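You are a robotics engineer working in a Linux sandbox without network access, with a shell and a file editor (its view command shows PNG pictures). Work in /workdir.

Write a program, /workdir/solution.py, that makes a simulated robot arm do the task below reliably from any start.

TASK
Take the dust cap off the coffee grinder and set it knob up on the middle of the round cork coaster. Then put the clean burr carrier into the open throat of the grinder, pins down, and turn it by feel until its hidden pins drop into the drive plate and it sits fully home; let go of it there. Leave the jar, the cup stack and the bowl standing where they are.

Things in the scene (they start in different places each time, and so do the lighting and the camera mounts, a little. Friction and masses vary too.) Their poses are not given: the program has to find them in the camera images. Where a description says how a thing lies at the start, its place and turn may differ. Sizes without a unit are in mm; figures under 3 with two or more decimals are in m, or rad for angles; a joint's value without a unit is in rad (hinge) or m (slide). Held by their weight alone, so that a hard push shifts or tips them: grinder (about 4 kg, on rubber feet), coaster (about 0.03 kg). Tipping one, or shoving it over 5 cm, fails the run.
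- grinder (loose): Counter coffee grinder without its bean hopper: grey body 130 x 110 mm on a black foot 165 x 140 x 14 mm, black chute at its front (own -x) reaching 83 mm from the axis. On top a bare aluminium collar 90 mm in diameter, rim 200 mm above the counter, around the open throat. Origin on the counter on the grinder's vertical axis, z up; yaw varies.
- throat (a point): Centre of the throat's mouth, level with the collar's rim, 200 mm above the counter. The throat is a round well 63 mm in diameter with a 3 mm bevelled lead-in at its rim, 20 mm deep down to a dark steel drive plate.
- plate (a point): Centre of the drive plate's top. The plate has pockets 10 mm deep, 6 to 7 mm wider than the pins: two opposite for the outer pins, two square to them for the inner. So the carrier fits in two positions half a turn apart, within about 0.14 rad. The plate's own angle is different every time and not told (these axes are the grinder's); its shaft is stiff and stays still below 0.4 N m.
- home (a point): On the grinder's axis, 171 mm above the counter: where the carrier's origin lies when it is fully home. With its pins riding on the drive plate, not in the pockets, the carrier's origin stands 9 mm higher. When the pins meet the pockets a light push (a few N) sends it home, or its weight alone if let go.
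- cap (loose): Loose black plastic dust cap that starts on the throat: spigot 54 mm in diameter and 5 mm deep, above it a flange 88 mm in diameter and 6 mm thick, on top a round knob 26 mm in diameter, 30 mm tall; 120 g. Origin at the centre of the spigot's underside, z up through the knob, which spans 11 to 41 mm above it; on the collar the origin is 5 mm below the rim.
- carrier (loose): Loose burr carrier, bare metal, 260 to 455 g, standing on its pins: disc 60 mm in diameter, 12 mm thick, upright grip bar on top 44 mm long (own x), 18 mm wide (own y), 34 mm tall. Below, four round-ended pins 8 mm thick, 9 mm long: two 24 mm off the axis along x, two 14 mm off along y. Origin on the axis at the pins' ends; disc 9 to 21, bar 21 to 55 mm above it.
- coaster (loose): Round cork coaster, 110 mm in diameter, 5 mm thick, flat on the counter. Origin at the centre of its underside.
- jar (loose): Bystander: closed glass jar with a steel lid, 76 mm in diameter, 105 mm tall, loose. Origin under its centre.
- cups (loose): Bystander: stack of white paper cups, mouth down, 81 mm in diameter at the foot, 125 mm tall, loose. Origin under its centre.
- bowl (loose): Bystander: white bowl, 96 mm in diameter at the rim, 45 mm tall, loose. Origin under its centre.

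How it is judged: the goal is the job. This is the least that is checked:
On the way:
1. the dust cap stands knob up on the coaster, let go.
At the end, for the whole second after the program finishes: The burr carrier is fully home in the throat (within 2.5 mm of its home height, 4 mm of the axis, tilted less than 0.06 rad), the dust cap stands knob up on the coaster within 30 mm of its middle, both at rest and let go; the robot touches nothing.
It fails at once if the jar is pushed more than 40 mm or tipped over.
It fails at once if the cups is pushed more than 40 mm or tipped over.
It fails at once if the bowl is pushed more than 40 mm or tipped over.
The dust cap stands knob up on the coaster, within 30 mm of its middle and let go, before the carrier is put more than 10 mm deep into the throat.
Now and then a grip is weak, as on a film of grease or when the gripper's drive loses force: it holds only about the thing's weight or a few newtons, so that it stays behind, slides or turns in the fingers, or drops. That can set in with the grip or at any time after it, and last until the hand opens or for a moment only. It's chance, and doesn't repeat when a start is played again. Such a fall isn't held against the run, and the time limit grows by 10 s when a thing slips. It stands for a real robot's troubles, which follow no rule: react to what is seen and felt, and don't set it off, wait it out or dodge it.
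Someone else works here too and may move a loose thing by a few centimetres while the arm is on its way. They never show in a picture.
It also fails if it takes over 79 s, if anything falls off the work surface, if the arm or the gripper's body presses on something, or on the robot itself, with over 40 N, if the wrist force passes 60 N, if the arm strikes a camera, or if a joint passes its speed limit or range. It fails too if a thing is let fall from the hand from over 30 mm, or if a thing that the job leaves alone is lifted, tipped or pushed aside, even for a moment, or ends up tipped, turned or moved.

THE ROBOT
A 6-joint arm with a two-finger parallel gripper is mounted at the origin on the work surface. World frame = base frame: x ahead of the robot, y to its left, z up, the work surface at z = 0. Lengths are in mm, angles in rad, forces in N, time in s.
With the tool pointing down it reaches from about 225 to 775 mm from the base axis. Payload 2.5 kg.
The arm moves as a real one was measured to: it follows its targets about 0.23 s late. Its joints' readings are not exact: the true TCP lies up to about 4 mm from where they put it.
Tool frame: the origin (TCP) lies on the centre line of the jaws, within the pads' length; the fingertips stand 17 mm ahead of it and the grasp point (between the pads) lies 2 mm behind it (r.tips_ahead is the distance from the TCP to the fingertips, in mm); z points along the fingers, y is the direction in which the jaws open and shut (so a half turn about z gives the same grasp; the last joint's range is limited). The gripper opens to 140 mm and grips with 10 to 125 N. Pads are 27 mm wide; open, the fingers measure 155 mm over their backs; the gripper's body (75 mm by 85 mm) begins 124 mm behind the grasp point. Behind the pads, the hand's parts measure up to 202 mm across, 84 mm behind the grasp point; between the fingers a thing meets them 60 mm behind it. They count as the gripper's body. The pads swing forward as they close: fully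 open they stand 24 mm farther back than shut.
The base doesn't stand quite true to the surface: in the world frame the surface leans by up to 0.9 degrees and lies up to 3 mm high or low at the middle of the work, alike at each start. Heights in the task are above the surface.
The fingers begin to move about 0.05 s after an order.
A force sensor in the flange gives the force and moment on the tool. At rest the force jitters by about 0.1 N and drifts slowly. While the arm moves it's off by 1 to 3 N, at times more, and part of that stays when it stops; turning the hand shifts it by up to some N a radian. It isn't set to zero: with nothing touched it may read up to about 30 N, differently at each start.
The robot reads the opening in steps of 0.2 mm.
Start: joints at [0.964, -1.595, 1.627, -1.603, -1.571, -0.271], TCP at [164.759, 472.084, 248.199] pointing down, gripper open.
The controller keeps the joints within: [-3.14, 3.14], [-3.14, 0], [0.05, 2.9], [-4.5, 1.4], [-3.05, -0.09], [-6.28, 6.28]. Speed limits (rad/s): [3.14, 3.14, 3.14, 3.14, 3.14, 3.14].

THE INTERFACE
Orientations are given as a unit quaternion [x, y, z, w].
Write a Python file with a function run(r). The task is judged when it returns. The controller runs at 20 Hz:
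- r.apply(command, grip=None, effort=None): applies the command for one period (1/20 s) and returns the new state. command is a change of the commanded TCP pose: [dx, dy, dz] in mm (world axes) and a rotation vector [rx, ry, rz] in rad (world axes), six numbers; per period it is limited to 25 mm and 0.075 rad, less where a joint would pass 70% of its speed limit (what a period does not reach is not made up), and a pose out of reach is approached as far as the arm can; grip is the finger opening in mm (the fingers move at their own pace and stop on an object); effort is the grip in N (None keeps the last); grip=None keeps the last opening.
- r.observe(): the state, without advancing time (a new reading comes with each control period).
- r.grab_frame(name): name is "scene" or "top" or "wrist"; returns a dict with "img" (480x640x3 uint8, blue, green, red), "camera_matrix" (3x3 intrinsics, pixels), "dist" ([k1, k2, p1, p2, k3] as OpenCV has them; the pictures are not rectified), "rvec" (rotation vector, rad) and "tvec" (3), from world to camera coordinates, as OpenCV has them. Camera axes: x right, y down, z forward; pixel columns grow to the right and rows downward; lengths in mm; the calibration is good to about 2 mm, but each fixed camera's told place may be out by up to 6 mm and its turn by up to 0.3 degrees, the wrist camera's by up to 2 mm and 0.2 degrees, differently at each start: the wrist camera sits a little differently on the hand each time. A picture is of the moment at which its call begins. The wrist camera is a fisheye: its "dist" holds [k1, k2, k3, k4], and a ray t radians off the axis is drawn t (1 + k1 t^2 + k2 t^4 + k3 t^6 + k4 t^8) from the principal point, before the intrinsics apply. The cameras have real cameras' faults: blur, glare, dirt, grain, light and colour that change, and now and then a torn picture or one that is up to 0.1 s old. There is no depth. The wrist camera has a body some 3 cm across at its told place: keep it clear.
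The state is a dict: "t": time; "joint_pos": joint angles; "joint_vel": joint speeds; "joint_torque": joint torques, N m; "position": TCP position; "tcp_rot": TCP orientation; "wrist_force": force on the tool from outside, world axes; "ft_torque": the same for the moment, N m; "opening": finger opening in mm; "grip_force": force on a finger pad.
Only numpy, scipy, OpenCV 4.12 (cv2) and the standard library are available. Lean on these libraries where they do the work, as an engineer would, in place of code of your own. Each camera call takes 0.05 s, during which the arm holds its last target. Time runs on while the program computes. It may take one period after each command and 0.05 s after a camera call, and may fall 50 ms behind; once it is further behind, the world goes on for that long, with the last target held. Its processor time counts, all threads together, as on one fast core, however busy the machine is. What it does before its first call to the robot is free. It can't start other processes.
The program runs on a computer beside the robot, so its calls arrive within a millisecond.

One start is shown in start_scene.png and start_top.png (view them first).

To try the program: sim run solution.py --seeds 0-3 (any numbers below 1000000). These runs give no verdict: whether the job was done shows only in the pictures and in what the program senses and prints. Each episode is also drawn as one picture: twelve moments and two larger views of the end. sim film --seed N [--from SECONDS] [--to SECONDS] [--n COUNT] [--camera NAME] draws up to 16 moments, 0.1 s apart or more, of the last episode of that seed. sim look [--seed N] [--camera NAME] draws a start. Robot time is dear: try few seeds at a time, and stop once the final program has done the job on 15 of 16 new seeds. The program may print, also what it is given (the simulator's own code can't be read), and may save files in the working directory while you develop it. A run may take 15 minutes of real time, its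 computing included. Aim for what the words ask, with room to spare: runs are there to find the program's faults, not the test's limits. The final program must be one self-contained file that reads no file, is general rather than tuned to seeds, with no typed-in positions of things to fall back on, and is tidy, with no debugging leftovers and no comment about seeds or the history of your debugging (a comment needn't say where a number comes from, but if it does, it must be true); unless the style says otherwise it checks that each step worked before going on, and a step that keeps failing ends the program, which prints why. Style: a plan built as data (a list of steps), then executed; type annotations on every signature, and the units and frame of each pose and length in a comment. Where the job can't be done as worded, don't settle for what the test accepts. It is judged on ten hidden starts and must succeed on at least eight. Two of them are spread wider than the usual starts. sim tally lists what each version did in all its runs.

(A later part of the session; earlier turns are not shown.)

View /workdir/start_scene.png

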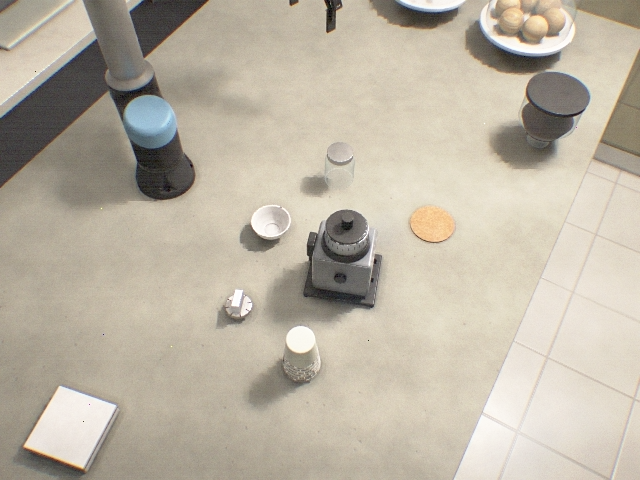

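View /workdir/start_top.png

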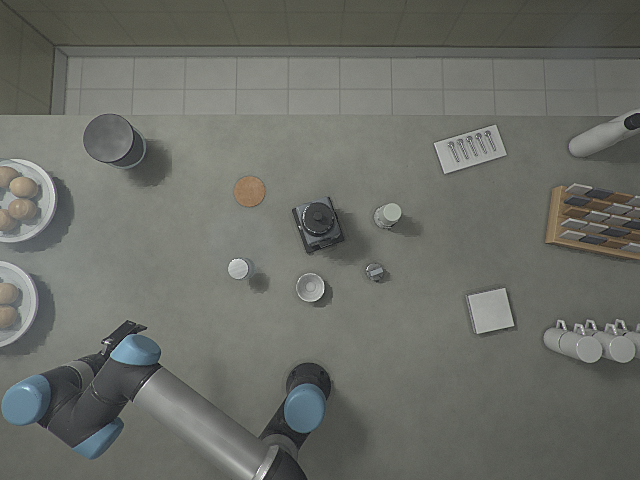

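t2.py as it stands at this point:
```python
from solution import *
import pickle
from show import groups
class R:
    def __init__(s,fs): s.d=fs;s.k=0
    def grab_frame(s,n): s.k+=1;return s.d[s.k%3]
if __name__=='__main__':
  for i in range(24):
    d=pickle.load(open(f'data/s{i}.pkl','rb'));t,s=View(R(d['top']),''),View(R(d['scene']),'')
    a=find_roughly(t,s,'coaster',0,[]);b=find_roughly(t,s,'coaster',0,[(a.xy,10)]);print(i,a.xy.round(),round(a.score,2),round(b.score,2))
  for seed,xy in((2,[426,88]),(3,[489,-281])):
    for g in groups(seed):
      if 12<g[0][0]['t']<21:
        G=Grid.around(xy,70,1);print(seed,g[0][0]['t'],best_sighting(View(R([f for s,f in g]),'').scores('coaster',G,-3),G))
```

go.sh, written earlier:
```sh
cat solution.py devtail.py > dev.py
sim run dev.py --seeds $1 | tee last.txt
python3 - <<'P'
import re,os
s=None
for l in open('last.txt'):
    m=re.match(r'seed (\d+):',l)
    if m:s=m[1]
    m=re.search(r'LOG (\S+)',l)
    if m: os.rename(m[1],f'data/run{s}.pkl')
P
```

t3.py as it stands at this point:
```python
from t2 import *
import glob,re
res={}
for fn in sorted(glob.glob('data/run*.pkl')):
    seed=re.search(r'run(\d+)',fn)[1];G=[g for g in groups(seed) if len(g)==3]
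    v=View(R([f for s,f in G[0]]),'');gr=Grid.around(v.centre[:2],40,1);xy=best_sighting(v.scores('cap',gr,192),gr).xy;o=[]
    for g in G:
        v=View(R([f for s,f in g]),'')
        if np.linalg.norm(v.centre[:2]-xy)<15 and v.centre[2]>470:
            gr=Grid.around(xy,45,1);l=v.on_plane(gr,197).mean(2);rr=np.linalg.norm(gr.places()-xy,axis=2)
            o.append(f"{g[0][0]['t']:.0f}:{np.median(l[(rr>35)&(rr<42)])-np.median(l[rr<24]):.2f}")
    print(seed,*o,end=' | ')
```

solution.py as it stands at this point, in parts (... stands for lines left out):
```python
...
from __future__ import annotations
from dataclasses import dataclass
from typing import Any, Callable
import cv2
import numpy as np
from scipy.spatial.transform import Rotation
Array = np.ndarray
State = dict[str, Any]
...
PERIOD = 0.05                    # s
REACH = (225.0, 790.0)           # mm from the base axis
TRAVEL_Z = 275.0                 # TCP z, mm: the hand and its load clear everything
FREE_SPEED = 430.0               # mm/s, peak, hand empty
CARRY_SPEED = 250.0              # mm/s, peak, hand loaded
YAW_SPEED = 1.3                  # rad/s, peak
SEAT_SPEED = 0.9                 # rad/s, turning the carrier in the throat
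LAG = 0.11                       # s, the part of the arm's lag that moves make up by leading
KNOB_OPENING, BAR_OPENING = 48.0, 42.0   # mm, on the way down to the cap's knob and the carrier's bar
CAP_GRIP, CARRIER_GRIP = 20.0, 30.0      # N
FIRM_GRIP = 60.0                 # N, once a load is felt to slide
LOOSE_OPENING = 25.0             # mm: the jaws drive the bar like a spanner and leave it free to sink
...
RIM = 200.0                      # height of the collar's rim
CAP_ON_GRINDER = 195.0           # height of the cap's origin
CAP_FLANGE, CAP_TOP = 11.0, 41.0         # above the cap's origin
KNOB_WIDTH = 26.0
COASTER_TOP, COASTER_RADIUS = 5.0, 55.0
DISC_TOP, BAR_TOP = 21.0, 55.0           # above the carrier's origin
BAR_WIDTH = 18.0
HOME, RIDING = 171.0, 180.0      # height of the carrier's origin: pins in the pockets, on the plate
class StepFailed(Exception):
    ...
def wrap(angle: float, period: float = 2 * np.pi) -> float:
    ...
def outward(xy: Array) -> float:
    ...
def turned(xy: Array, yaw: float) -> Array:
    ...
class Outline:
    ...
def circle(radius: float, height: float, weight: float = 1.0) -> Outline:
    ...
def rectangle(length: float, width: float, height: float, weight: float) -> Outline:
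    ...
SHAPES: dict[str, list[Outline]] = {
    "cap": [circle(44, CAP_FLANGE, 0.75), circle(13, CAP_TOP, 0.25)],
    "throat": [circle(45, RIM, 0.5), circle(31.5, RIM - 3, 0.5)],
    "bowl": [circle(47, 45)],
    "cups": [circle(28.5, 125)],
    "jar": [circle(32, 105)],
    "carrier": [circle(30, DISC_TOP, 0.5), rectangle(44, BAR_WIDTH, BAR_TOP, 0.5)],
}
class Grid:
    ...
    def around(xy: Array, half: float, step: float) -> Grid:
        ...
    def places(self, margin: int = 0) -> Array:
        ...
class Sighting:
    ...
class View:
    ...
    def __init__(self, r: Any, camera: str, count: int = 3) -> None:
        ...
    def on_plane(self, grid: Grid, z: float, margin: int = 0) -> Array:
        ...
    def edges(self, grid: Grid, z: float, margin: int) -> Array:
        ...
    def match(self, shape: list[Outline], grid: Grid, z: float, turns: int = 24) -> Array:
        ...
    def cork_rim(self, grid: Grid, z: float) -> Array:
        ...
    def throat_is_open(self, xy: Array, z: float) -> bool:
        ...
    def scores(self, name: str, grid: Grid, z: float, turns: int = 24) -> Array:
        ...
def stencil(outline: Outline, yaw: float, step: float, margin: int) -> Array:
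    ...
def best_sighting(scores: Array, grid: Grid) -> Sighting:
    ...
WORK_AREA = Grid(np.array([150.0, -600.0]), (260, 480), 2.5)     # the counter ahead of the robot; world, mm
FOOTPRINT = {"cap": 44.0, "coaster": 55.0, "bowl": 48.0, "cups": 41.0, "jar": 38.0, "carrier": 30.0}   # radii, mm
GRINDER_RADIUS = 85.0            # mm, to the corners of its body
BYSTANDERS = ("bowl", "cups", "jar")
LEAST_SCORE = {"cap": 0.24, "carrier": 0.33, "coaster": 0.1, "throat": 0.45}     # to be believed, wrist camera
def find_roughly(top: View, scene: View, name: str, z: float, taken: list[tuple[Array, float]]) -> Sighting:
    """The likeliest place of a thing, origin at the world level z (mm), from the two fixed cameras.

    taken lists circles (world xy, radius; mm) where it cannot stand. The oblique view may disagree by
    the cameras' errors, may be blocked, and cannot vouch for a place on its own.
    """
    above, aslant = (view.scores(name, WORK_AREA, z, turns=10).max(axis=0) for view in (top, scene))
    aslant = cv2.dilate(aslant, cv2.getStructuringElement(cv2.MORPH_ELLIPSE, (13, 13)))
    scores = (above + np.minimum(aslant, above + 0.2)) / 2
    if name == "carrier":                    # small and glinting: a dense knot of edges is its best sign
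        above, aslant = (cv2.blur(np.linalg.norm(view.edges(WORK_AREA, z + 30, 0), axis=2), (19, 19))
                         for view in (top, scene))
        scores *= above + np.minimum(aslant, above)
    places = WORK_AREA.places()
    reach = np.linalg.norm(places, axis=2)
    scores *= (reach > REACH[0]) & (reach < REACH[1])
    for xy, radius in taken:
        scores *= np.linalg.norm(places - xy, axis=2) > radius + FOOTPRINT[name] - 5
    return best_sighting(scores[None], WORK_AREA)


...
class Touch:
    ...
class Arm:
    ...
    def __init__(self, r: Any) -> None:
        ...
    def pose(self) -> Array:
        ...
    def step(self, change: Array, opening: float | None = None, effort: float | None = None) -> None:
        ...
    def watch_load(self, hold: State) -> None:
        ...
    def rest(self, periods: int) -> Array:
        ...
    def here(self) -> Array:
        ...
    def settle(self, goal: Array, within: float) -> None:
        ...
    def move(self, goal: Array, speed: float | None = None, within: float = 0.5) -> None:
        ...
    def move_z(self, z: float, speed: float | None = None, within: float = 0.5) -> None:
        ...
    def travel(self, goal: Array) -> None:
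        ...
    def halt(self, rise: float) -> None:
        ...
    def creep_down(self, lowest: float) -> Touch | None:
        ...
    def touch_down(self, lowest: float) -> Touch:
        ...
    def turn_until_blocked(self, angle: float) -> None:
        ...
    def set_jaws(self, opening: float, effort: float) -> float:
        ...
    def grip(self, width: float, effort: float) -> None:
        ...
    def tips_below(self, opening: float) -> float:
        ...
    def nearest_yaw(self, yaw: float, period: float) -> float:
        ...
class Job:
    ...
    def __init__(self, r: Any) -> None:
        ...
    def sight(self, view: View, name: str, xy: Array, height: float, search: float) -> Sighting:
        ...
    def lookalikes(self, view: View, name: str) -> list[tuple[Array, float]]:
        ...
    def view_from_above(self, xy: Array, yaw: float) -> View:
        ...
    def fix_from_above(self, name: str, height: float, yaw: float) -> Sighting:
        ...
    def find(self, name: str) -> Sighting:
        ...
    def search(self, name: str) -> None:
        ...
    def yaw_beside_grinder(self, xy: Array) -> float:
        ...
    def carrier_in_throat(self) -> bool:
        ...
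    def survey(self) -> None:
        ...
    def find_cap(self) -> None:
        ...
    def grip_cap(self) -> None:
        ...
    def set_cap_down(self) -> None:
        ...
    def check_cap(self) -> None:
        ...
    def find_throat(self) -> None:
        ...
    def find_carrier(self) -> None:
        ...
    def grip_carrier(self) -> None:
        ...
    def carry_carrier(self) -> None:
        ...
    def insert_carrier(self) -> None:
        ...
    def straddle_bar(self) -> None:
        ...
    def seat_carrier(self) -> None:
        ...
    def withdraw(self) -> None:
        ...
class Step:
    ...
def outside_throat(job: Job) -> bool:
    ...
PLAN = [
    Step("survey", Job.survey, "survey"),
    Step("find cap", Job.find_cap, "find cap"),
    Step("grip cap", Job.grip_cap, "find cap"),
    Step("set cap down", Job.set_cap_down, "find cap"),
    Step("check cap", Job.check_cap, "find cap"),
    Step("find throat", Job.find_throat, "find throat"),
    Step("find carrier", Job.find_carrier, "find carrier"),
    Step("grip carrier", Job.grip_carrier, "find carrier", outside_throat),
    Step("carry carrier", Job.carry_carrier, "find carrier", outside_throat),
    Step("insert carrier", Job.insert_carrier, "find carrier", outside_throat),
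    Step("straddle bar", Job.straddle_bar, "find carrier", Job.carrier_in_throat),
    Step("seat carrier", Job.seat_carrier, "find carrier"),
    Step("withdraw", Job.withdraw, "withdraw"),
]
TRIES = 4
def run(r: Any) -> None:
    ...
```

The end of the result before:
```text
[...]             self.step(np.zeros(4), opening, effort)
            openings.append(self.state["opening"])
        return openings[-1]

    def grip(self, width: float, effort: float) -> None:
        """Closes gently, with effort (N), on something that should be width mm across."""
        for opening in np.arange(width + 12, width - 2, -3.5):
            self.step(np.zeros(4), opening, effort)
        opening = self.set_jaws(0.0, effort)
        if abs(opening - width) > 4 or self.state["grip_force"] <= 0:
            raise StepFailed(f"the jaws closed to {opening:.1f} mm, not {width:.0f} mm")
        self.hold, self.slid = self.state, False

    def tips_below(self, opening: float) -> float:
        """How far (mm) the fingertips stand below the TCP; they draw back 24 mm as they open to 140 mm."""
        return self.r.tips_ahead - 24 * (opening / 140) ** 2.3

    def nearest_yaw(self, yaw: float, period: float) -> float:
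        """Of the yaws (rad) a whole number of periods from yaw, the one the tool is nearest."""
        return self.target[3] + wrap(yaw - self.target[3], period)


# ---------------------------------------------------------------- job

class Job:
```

```bash
cd /workdir; cp solution.py before.py; python3 - <<'E'
s=open('solution.py').read()
a='''    places = WORK_AREA.places()
'''
s=s.replace(a,'''    if name == "cap":                        # black, unlike the bowl and the coaster, whose rims resemble its own
        light = cv2.blur(top.on_plane(WORK_AREA, z + CAP_FLANGE).mean(axis=2), (23, 23))
        scores *= np.clip(0.5 + 2 * (cv2.blur(light, (121, 121)) - light), 0.5, 1)
'''+a)
open('solution.py','w').write(s)
E
cat > t4.py <<'E'
import solution,before,pickle,glob,numpy as np
from t2 import R
rows=[]
for fn in sorted(glob.glob('data/s*.pkl'))+[f for f in glob.glob('data/run*.pkl') if int(f[8:-4])>23]:
    d=pickle.load(open(fn,'rb'))
    if not isinstance(d,dict): d={n:[f for m,s,f in d[1] if m==n][:3] for n in('top','scene')}
    o=[]
    for M in(before,solution):
        t,s=M.View(R(d['top']),''),M.View(R(d['scene']),'');a=M.find_roughly(t,s,'cap',195,[]);b=M.find_roughly(t,s,'cap',195,[(a.xy,20)]);o+=[a.score,a.score/b.score]
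    taken=[(a.xy,85)]
    for n in list(M.FOOTPRINT)[1:]:
        c=M.find_roughly(t,s,n,0,taken);taken.append((c.xy,M.FOOTPRINT[n]))
    o+=[c.score,c.score/M.find_roughly(t,s,'carrier',0,taken).score];rows.append(o)
print(len(rows));print(np.sort(rows,0)[:4].round(2))
E
python3 t4.py
```

```text
45
[[0.46 1.25 0.46 2.47 0.55 1.94]
 [0.47 1.35 0.47 2.5  0.57 2.08]
 [0.51 1.47 0.51 2.5  0.59 2.09]
 [0.52 1.48 0.52 2.64 0.63 2.09]]
```

```bash
cd /workdir; sim run solution.py --seeds 2000-2015 > final.txt; sed 's/ *peaks (forces.*limit)://' final.txt | grep -v "printed:"
```

```text
seed 2000: ran (43.5 s, 0.7 s of it while the program computed)
 {'wrist_N': 9.82, 'joint_speed': 0.43}; upsets: ['coaster was moved 18 mm at 13.3 s']
    5.4 s: 'grip cap' failed: the cap has moved
    The cap stands on the coaster, 2 mm from its middle.
    The carrier sits -0.2 mm from its home height.
    Done after 42.2 s.
seed 2001: ran (47.36 s, 0.66 s of it while the program computed)
 {'wrist_N': 7.92, 'joint_speed': 0.38}
    9.5 s: 'set cap down' failed: the load slipped out of the jaws
    The cap stands on the coaster, 7 mm from its middle.
    The carrier sits -0.2 mm from its home height.
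    Done after 46.1 s.
seed 2002: ran (45.53 s, 0.68 s of it while the program computed)
 {'wrist_N': 8.07, 'joint_speed': 0.42}
    13.6 s: 'set cap down' failed: the load slid on the way down
    The cap stands on the coaster, 4 mm from its middle.
    The carrier sits -0.3 mm from its home height.
    Done after 44.2 s.
seed 2003: ran (45.01 s, 0.66 s of it while the program computed)
 {'wrist_N': 8.92, 'joint_speed': 0.38}
    9.5 s: 'set cap down' failed: the load slipped out of the jaws
    The cap stands on the coaster, 4 mm from its middle.
    The carrier sits -0.2 mm from its home height.
    Done after 43.7 s.
seed 2004: ran (41.21 s, 0.71 s of it while the program computed)
 {'wrist_N': 14.83, 'joint_speed': 0.44}; upsets: ['coaster was moved 35 mm at 11.9 s']
    The cap stands on the coaster, 1 mm from its middle.
    The carrier sits -0.2 mm from its home height.
    Done after 39.9 s.
seed 2005: ran (39.87 s, 0.62 s of it while the program computed)
 {'wrist_N': 8.96, 'joint_speed': 0.44}; upsets: ['coaster was moved 27 mm at 12.3 s']
    The cap stands on the coaster, 3 mm from its middle.
    The carrier sits -0.2 mm from its home height.
    Done after 38.6 s.
seed 2006: ran (40.15 s, 0.65 s of it while the program computed)
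 {'wrist_N': 8.88, 'joint_speed': 0.38}; upsets: ['coaster was moved 24 mm at 12.0 s']
    The cap stands on the coaster, 3 mm from its middle.
    The carrier sits -0.3 mm from its home height.
    Done after 38.9 s.
seed 2007: ran (41.68 s, 0.63 s of it while the program computed)
 {'wrist_N': 8.15, 'joint_speed': 0.42}; upsets: ['coaster was moved 34 mm at 12.5 s']
    The cap stands on the coaster, 3 mm from its middle.
    The carrier sits -0.3 mm from its home height.
    Done after 40.4 s.
seed 2008: ran (49.47 s, 0.57 s of it while the program computed)
 {'wrist_N': 8.36, 'joint_speed': 0.38}
    9.1 s: 'set cap down' failed: the load slipped out of the jaws
    The cap stands on the coaster, 1 mm from its middle.
    The carrier sits -0.3 mm from its home height.
    Done after 48.2 s.
seed 2009: ran (47.12 s, 0.72 s of it while the program computed)
 {'wrist_N': 7.92, 'joint_speed': 0.38}; upsets: ['coaster was moved 31 mm at 11.9 s']
    The cap stands on the coaster, 4 mm from its middle.
    25.3 s: 'carry carrier' failed: the load slipped out of the jaws
    The carrier sits -0.2 mm from its home height.
    Done after 45.8 s.
seed 2010: ran (42.81 s, 0.61 s of it while the program computed)
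 {'wrist_N': 8.05, 'joint_speed': 0.45}
    The cap stands on the coaster, 1 mm from its middle.
    The carrier sits -0.3 mm from its home height.
    Done after 41.5 s.
seed 2011: ran (37.97 s, 0.57 s of it while the program computed)
 {'wrist_N': 8.33, 'joint_speed': 0.38}; upsets: ['coaster was moved 30 mm at 12.8 s']
    The cap stands on the coaster, 2 mm from its middle.
    The carrier sits -0.2 mm from its home height.
    Done after 36.7 s.
seed 2012: ran (40.98 s, 0.62 s of it while the program computed)
 {'wrist_N': 10.33, 'joint_speed': 0.38}
    The cap stands on the coaster, 3 mm from its middle.
    The carrier sits -0.2 mm from its home height.
    Done after 39.7 s.
seed 2013: ran (45.21 s, 0.61 s of it while the program computed)
 {'wrist_N': 7.96, 'joint_speed': 0.43}; upsets: ['coaster was moved 24 mm at 12.4 s']
    The cap stands on the coaster, 5 mm from its middle.
    The carrier sits -0.3 mm from its home height.
    Done after 43.9 s.
seed 2014: ran (39.94 s, 0.59 s of it while the program computed)
 {'wrist_N': 9.79, 'joint_speed': 0.38}; upsets: ['coaster was moved 28 mm at 12.1 s']
    The cap stands on the coaster, 7 mm from its middle.
    The carrier sits -0.2 mm from its home height.
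    Done after 38.6 s.
seed 2015: ran (55.89 s, 0.64 s of it while the program computed)
 {'wrist_N': 8.94, 'joint_speed': 0.38}; upsets: ['coaster was moved 31 mm at 12.7 s']
    17.2 s: 'check cap' failed: the cap is not seen on the coaster
    The cap stands on the coaster, 2 mm from its middle.
    The carrier sits -0.2 mm from its home height.
    Done after 54.6 s.
seed 2000 drawn, picture: /workdir/pics/film_96_2000.png
seed 2001 drawn, picture: /workdir/pics/film_96_2001.png
seed 2002 drawn, picture: /workdir/pics/film_96_2002.png
seed 2003 drawn, picture: /workdir/pics/film_96_2003.png
seed 2004 drawn, picture: /workdir/pics/film_96_2004.png
seed 2005 drawn, picture: /workdir/pics/film_96_2005.png
seed 2006 drawn, picture: /workdir/pics/film_96_2006.png
seed 2007 drawn, picture: /workdir/pics/film_96_2007.png
seed 2008 drawn, picture: /workdir/pics/film_96_2008.png
seed 2009 drawn, picture: /workdir/pics/film_96_2009.png
seed 2010 drawn, picture: /workdir/pics/film_96_2010.png
seed 2011 drawn, picture: /workdir/pics/film_96_2011.png
seed 2012 drawn, picture: /workdir/pics/film_96_2012.png
seed 2013 drawn, picture: /workdir/pics/film_96_2013.png
seed 2014 drawn, picture: /workdir/pics/film_96_2014.png
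seed 2015 drawn, picture: /workdir/pics/film_96_2015.png
16 run
```

```bash
cd /workdir; python3 - <<'E'
import cv2,numpy as np
T=[]
for s in range(2000,2016):
    im=cv2.imread(f'pics/film_96_{s}.png');t=cv2.resize(im[450:675,900:1200][20:215,70:260],(480,480),interpolation=cv2.INTER_CUBIC);cv2.putText(t,str(s),(5,20),0,.7,(0,0,255),2);T.append(t)
cv2.imwrite('m.png',np.vstack([np.hstack(T[i:i+4]) for i in range(0,16,4)]))
E
sim film --seed 2015 --from 11 --to 33 --n 16 --camera wrist; sim tally | tail -8
```

View /workdir/m.png

```text
picture: /workdir/pics/part_0_2015.png
version 19, dev.py: 1 runs, on seeds 31; peak wrist force 7 N, highest fall 67 mm, largest shift of a thing to be left alone 4 mm
version 20, dev.py: 1 runs, on seeds 38; peak wrist force 10 N, highest fall 43 mm, largest shift of a thing to be left alone 0 mm
version 21, dev.py: 1 runs, on seeds 32; peak wrist force 8 N, highest fall 181 mm, largest shift of a thing to be left alone 0 mm
version 22, dev.py: 1 runs, on seeds 37; peak wrist force 52 N, highest fall 22 mm, largest shift of a thing to be left alone 0 mm
version 23, dev.py: 1 runs, on seeds 31; peak wrist force 9 N, highest fall 138 mm, largest shift of a thing to be left alone 0 mm
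version 24, dev.py: 1 runs, on seeds 37; peak wrist force 34 N, highest fall 22 mm, largest shift of a thing to be left alone 0 mm
version 25, dev.py: 8 runs, on seeds 100-107; peak wrist force 15 N, highest fall 2 mm, largest shift of a thing to be left alone 0 mm
version 26, solution.py as it stands: 16 runs, on seeds 2000-2015; peak wrist force 15 N, highest fall 3 mm, largest shift of a thing to be left alone 0 mm
```

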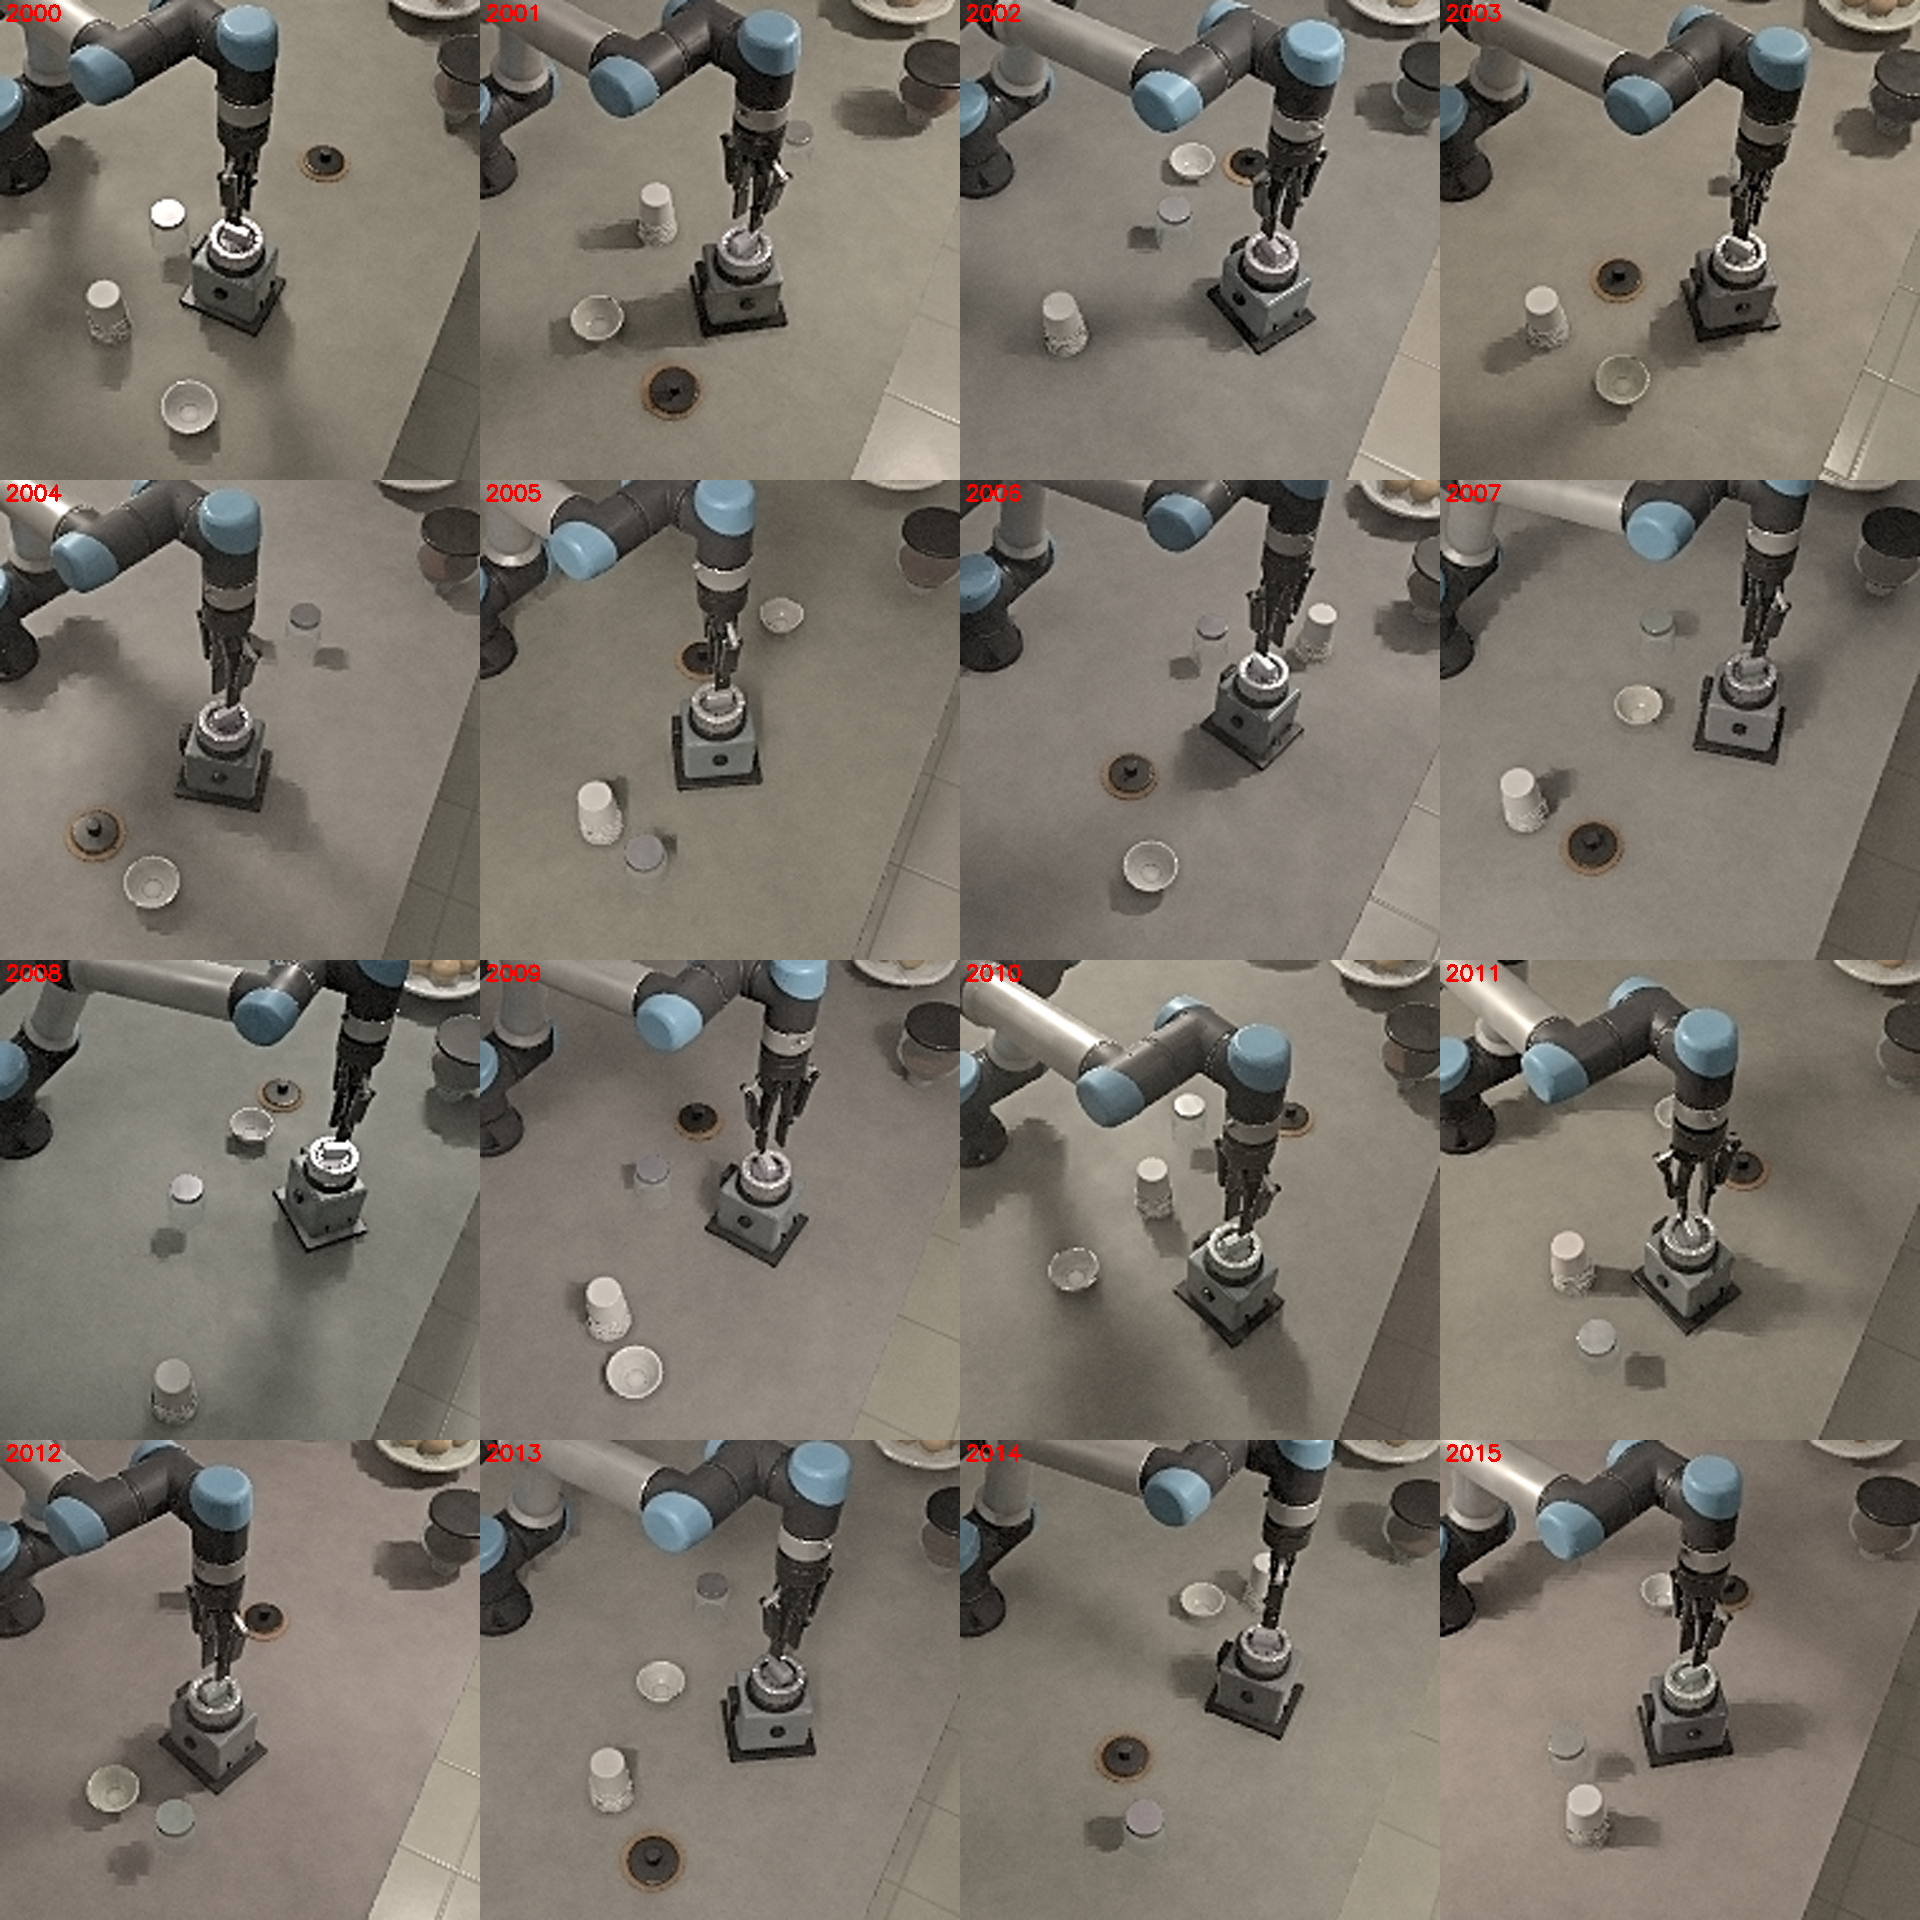

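View /workdir/pics/part_0_2015.png

```bash
cd /workdir; sim tally; cp solution.py final_v26.py; bash go.sh 2015 | cut -c1-140 | head -30; bash go.sh 2000 | cut -c1-140 | head -12
```

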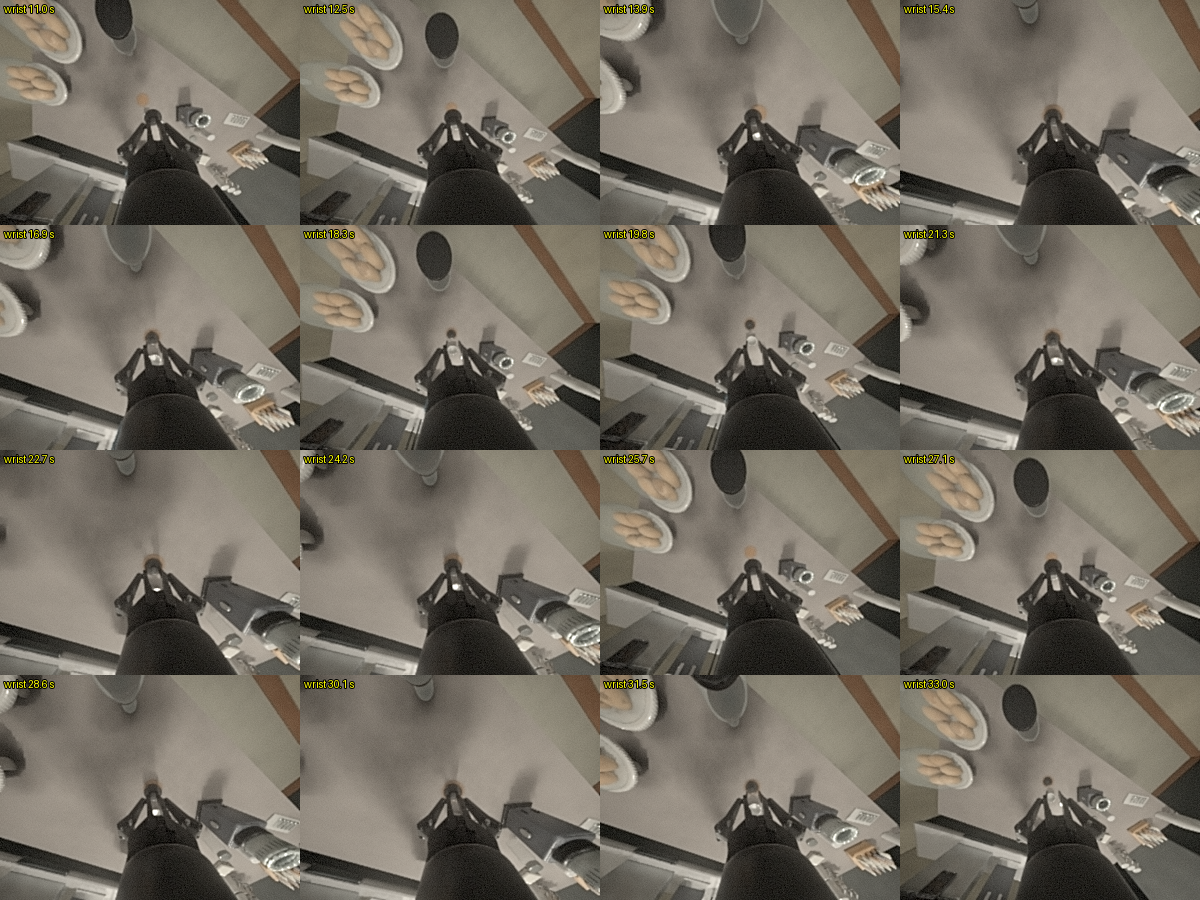

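```text
versions 1-14: 62 runs
version 15, dev.py: 1 runs, on seeds 36; peak wrist force 11 N, highest fall 123 mm, largest shift of a thing to be left alone 0 mm
version 16, dev.py: 1 runs, on seeds 37; peak wrist force 10 N, highest fall 72 mm, largest shift of a thing to be left alone 24 mm
version 17, dev.py: 1 runs, on seeds 38; peak wrist force 31 N, highest fall 22 mm, largest shift of a thing to be left alone 0 mm
version 18, dev.py: 1 runs, on seeds 39; peak wrist force 8 N, highest fall 2 mm, largest shift of a thing to be left alone 0 mm
version 19, dev.py: 1 runs, on seeds 31; peak wrist force 7 N, highest fall 67 mm, largest shift of a thing to be left alone 4 mm
version 20, dev.py: 1 runs, on seeds 38; peak wrist force 10 N, highest fall 43 mm, largest shift of a thing to be left alone 0 mm
version 21, dev.py: 1 runs, on seeds 32; peak wrist force 8 N, highest fall 181 mm, largest shift of a thing to be left alone 0 mm
version 22, dev.py: 1 runs, on seeds 37; peak wrist force 52 N, highest fall 22 mm, largest shift of a thing to be left alone 0 mm
version 23, dev.py: 1 runs, on seeds 31; peak wrist force 9 N, highest fall 138 mm, largest shift of a thing to be left alone 0 mm
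version 24, dev.py: 1 runs, on seeds 37; peak wrist force 34 N, highest fall 22 mm, largest shift of a thing to be left alone 0 mm
version 25, dev.py: 8 runs, on seeds 100-107; peak wrist force 15 N, highest fall 2 mm, largest shift of a thing to be left alone 0 mm
version 26, solution.py as it stands: 16 runs, on seeds 2000-2015; peak wrist force 15 N, highest fall 3 mm, largest shift of a thing to be left alone 0 mm
seed 2015: ran (55.28 s, 0.88 s of it while the program computed)
  peaks (forces smoothed over 0.04 s; joint_speed as a share of its limit): {'wrist_N': 8.97, 'joint_speed': 0.38}; upsets: ['coaster was mo
  printed:
    17.3 s: 'check cap' failed: the cap is not seen on the coaster
    The cap stands on the coaster, 3 mm from its middle.
    The carrier sits -0.3 mm from its home height.
    Done after 54.0 s.
    LOG data/r_7e80ea.pkl
seed 2015 drawn, picture: /workdir/pics/film_97_2015.png
1 run
seed 2000: ran (41.24 s, 0.84 s of it while the program computed)
  peaks (forces smoothed over 0.04 s; joint_speed as a share of its limit): {'wrist_N': 9.72, 'joint_speed': 0.43}; upsets: ['coaster was mo
  printed:
    The cap stands on the coaster, 1 mm from its middle.
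    The carrier sits -0.2 mm from its home height.
    Done after 39.9 s.
    LOG data/r_94a448.pkl
seed 2000 drawn, picture: /workdir/pics/film_98_2000.png
1 run
```

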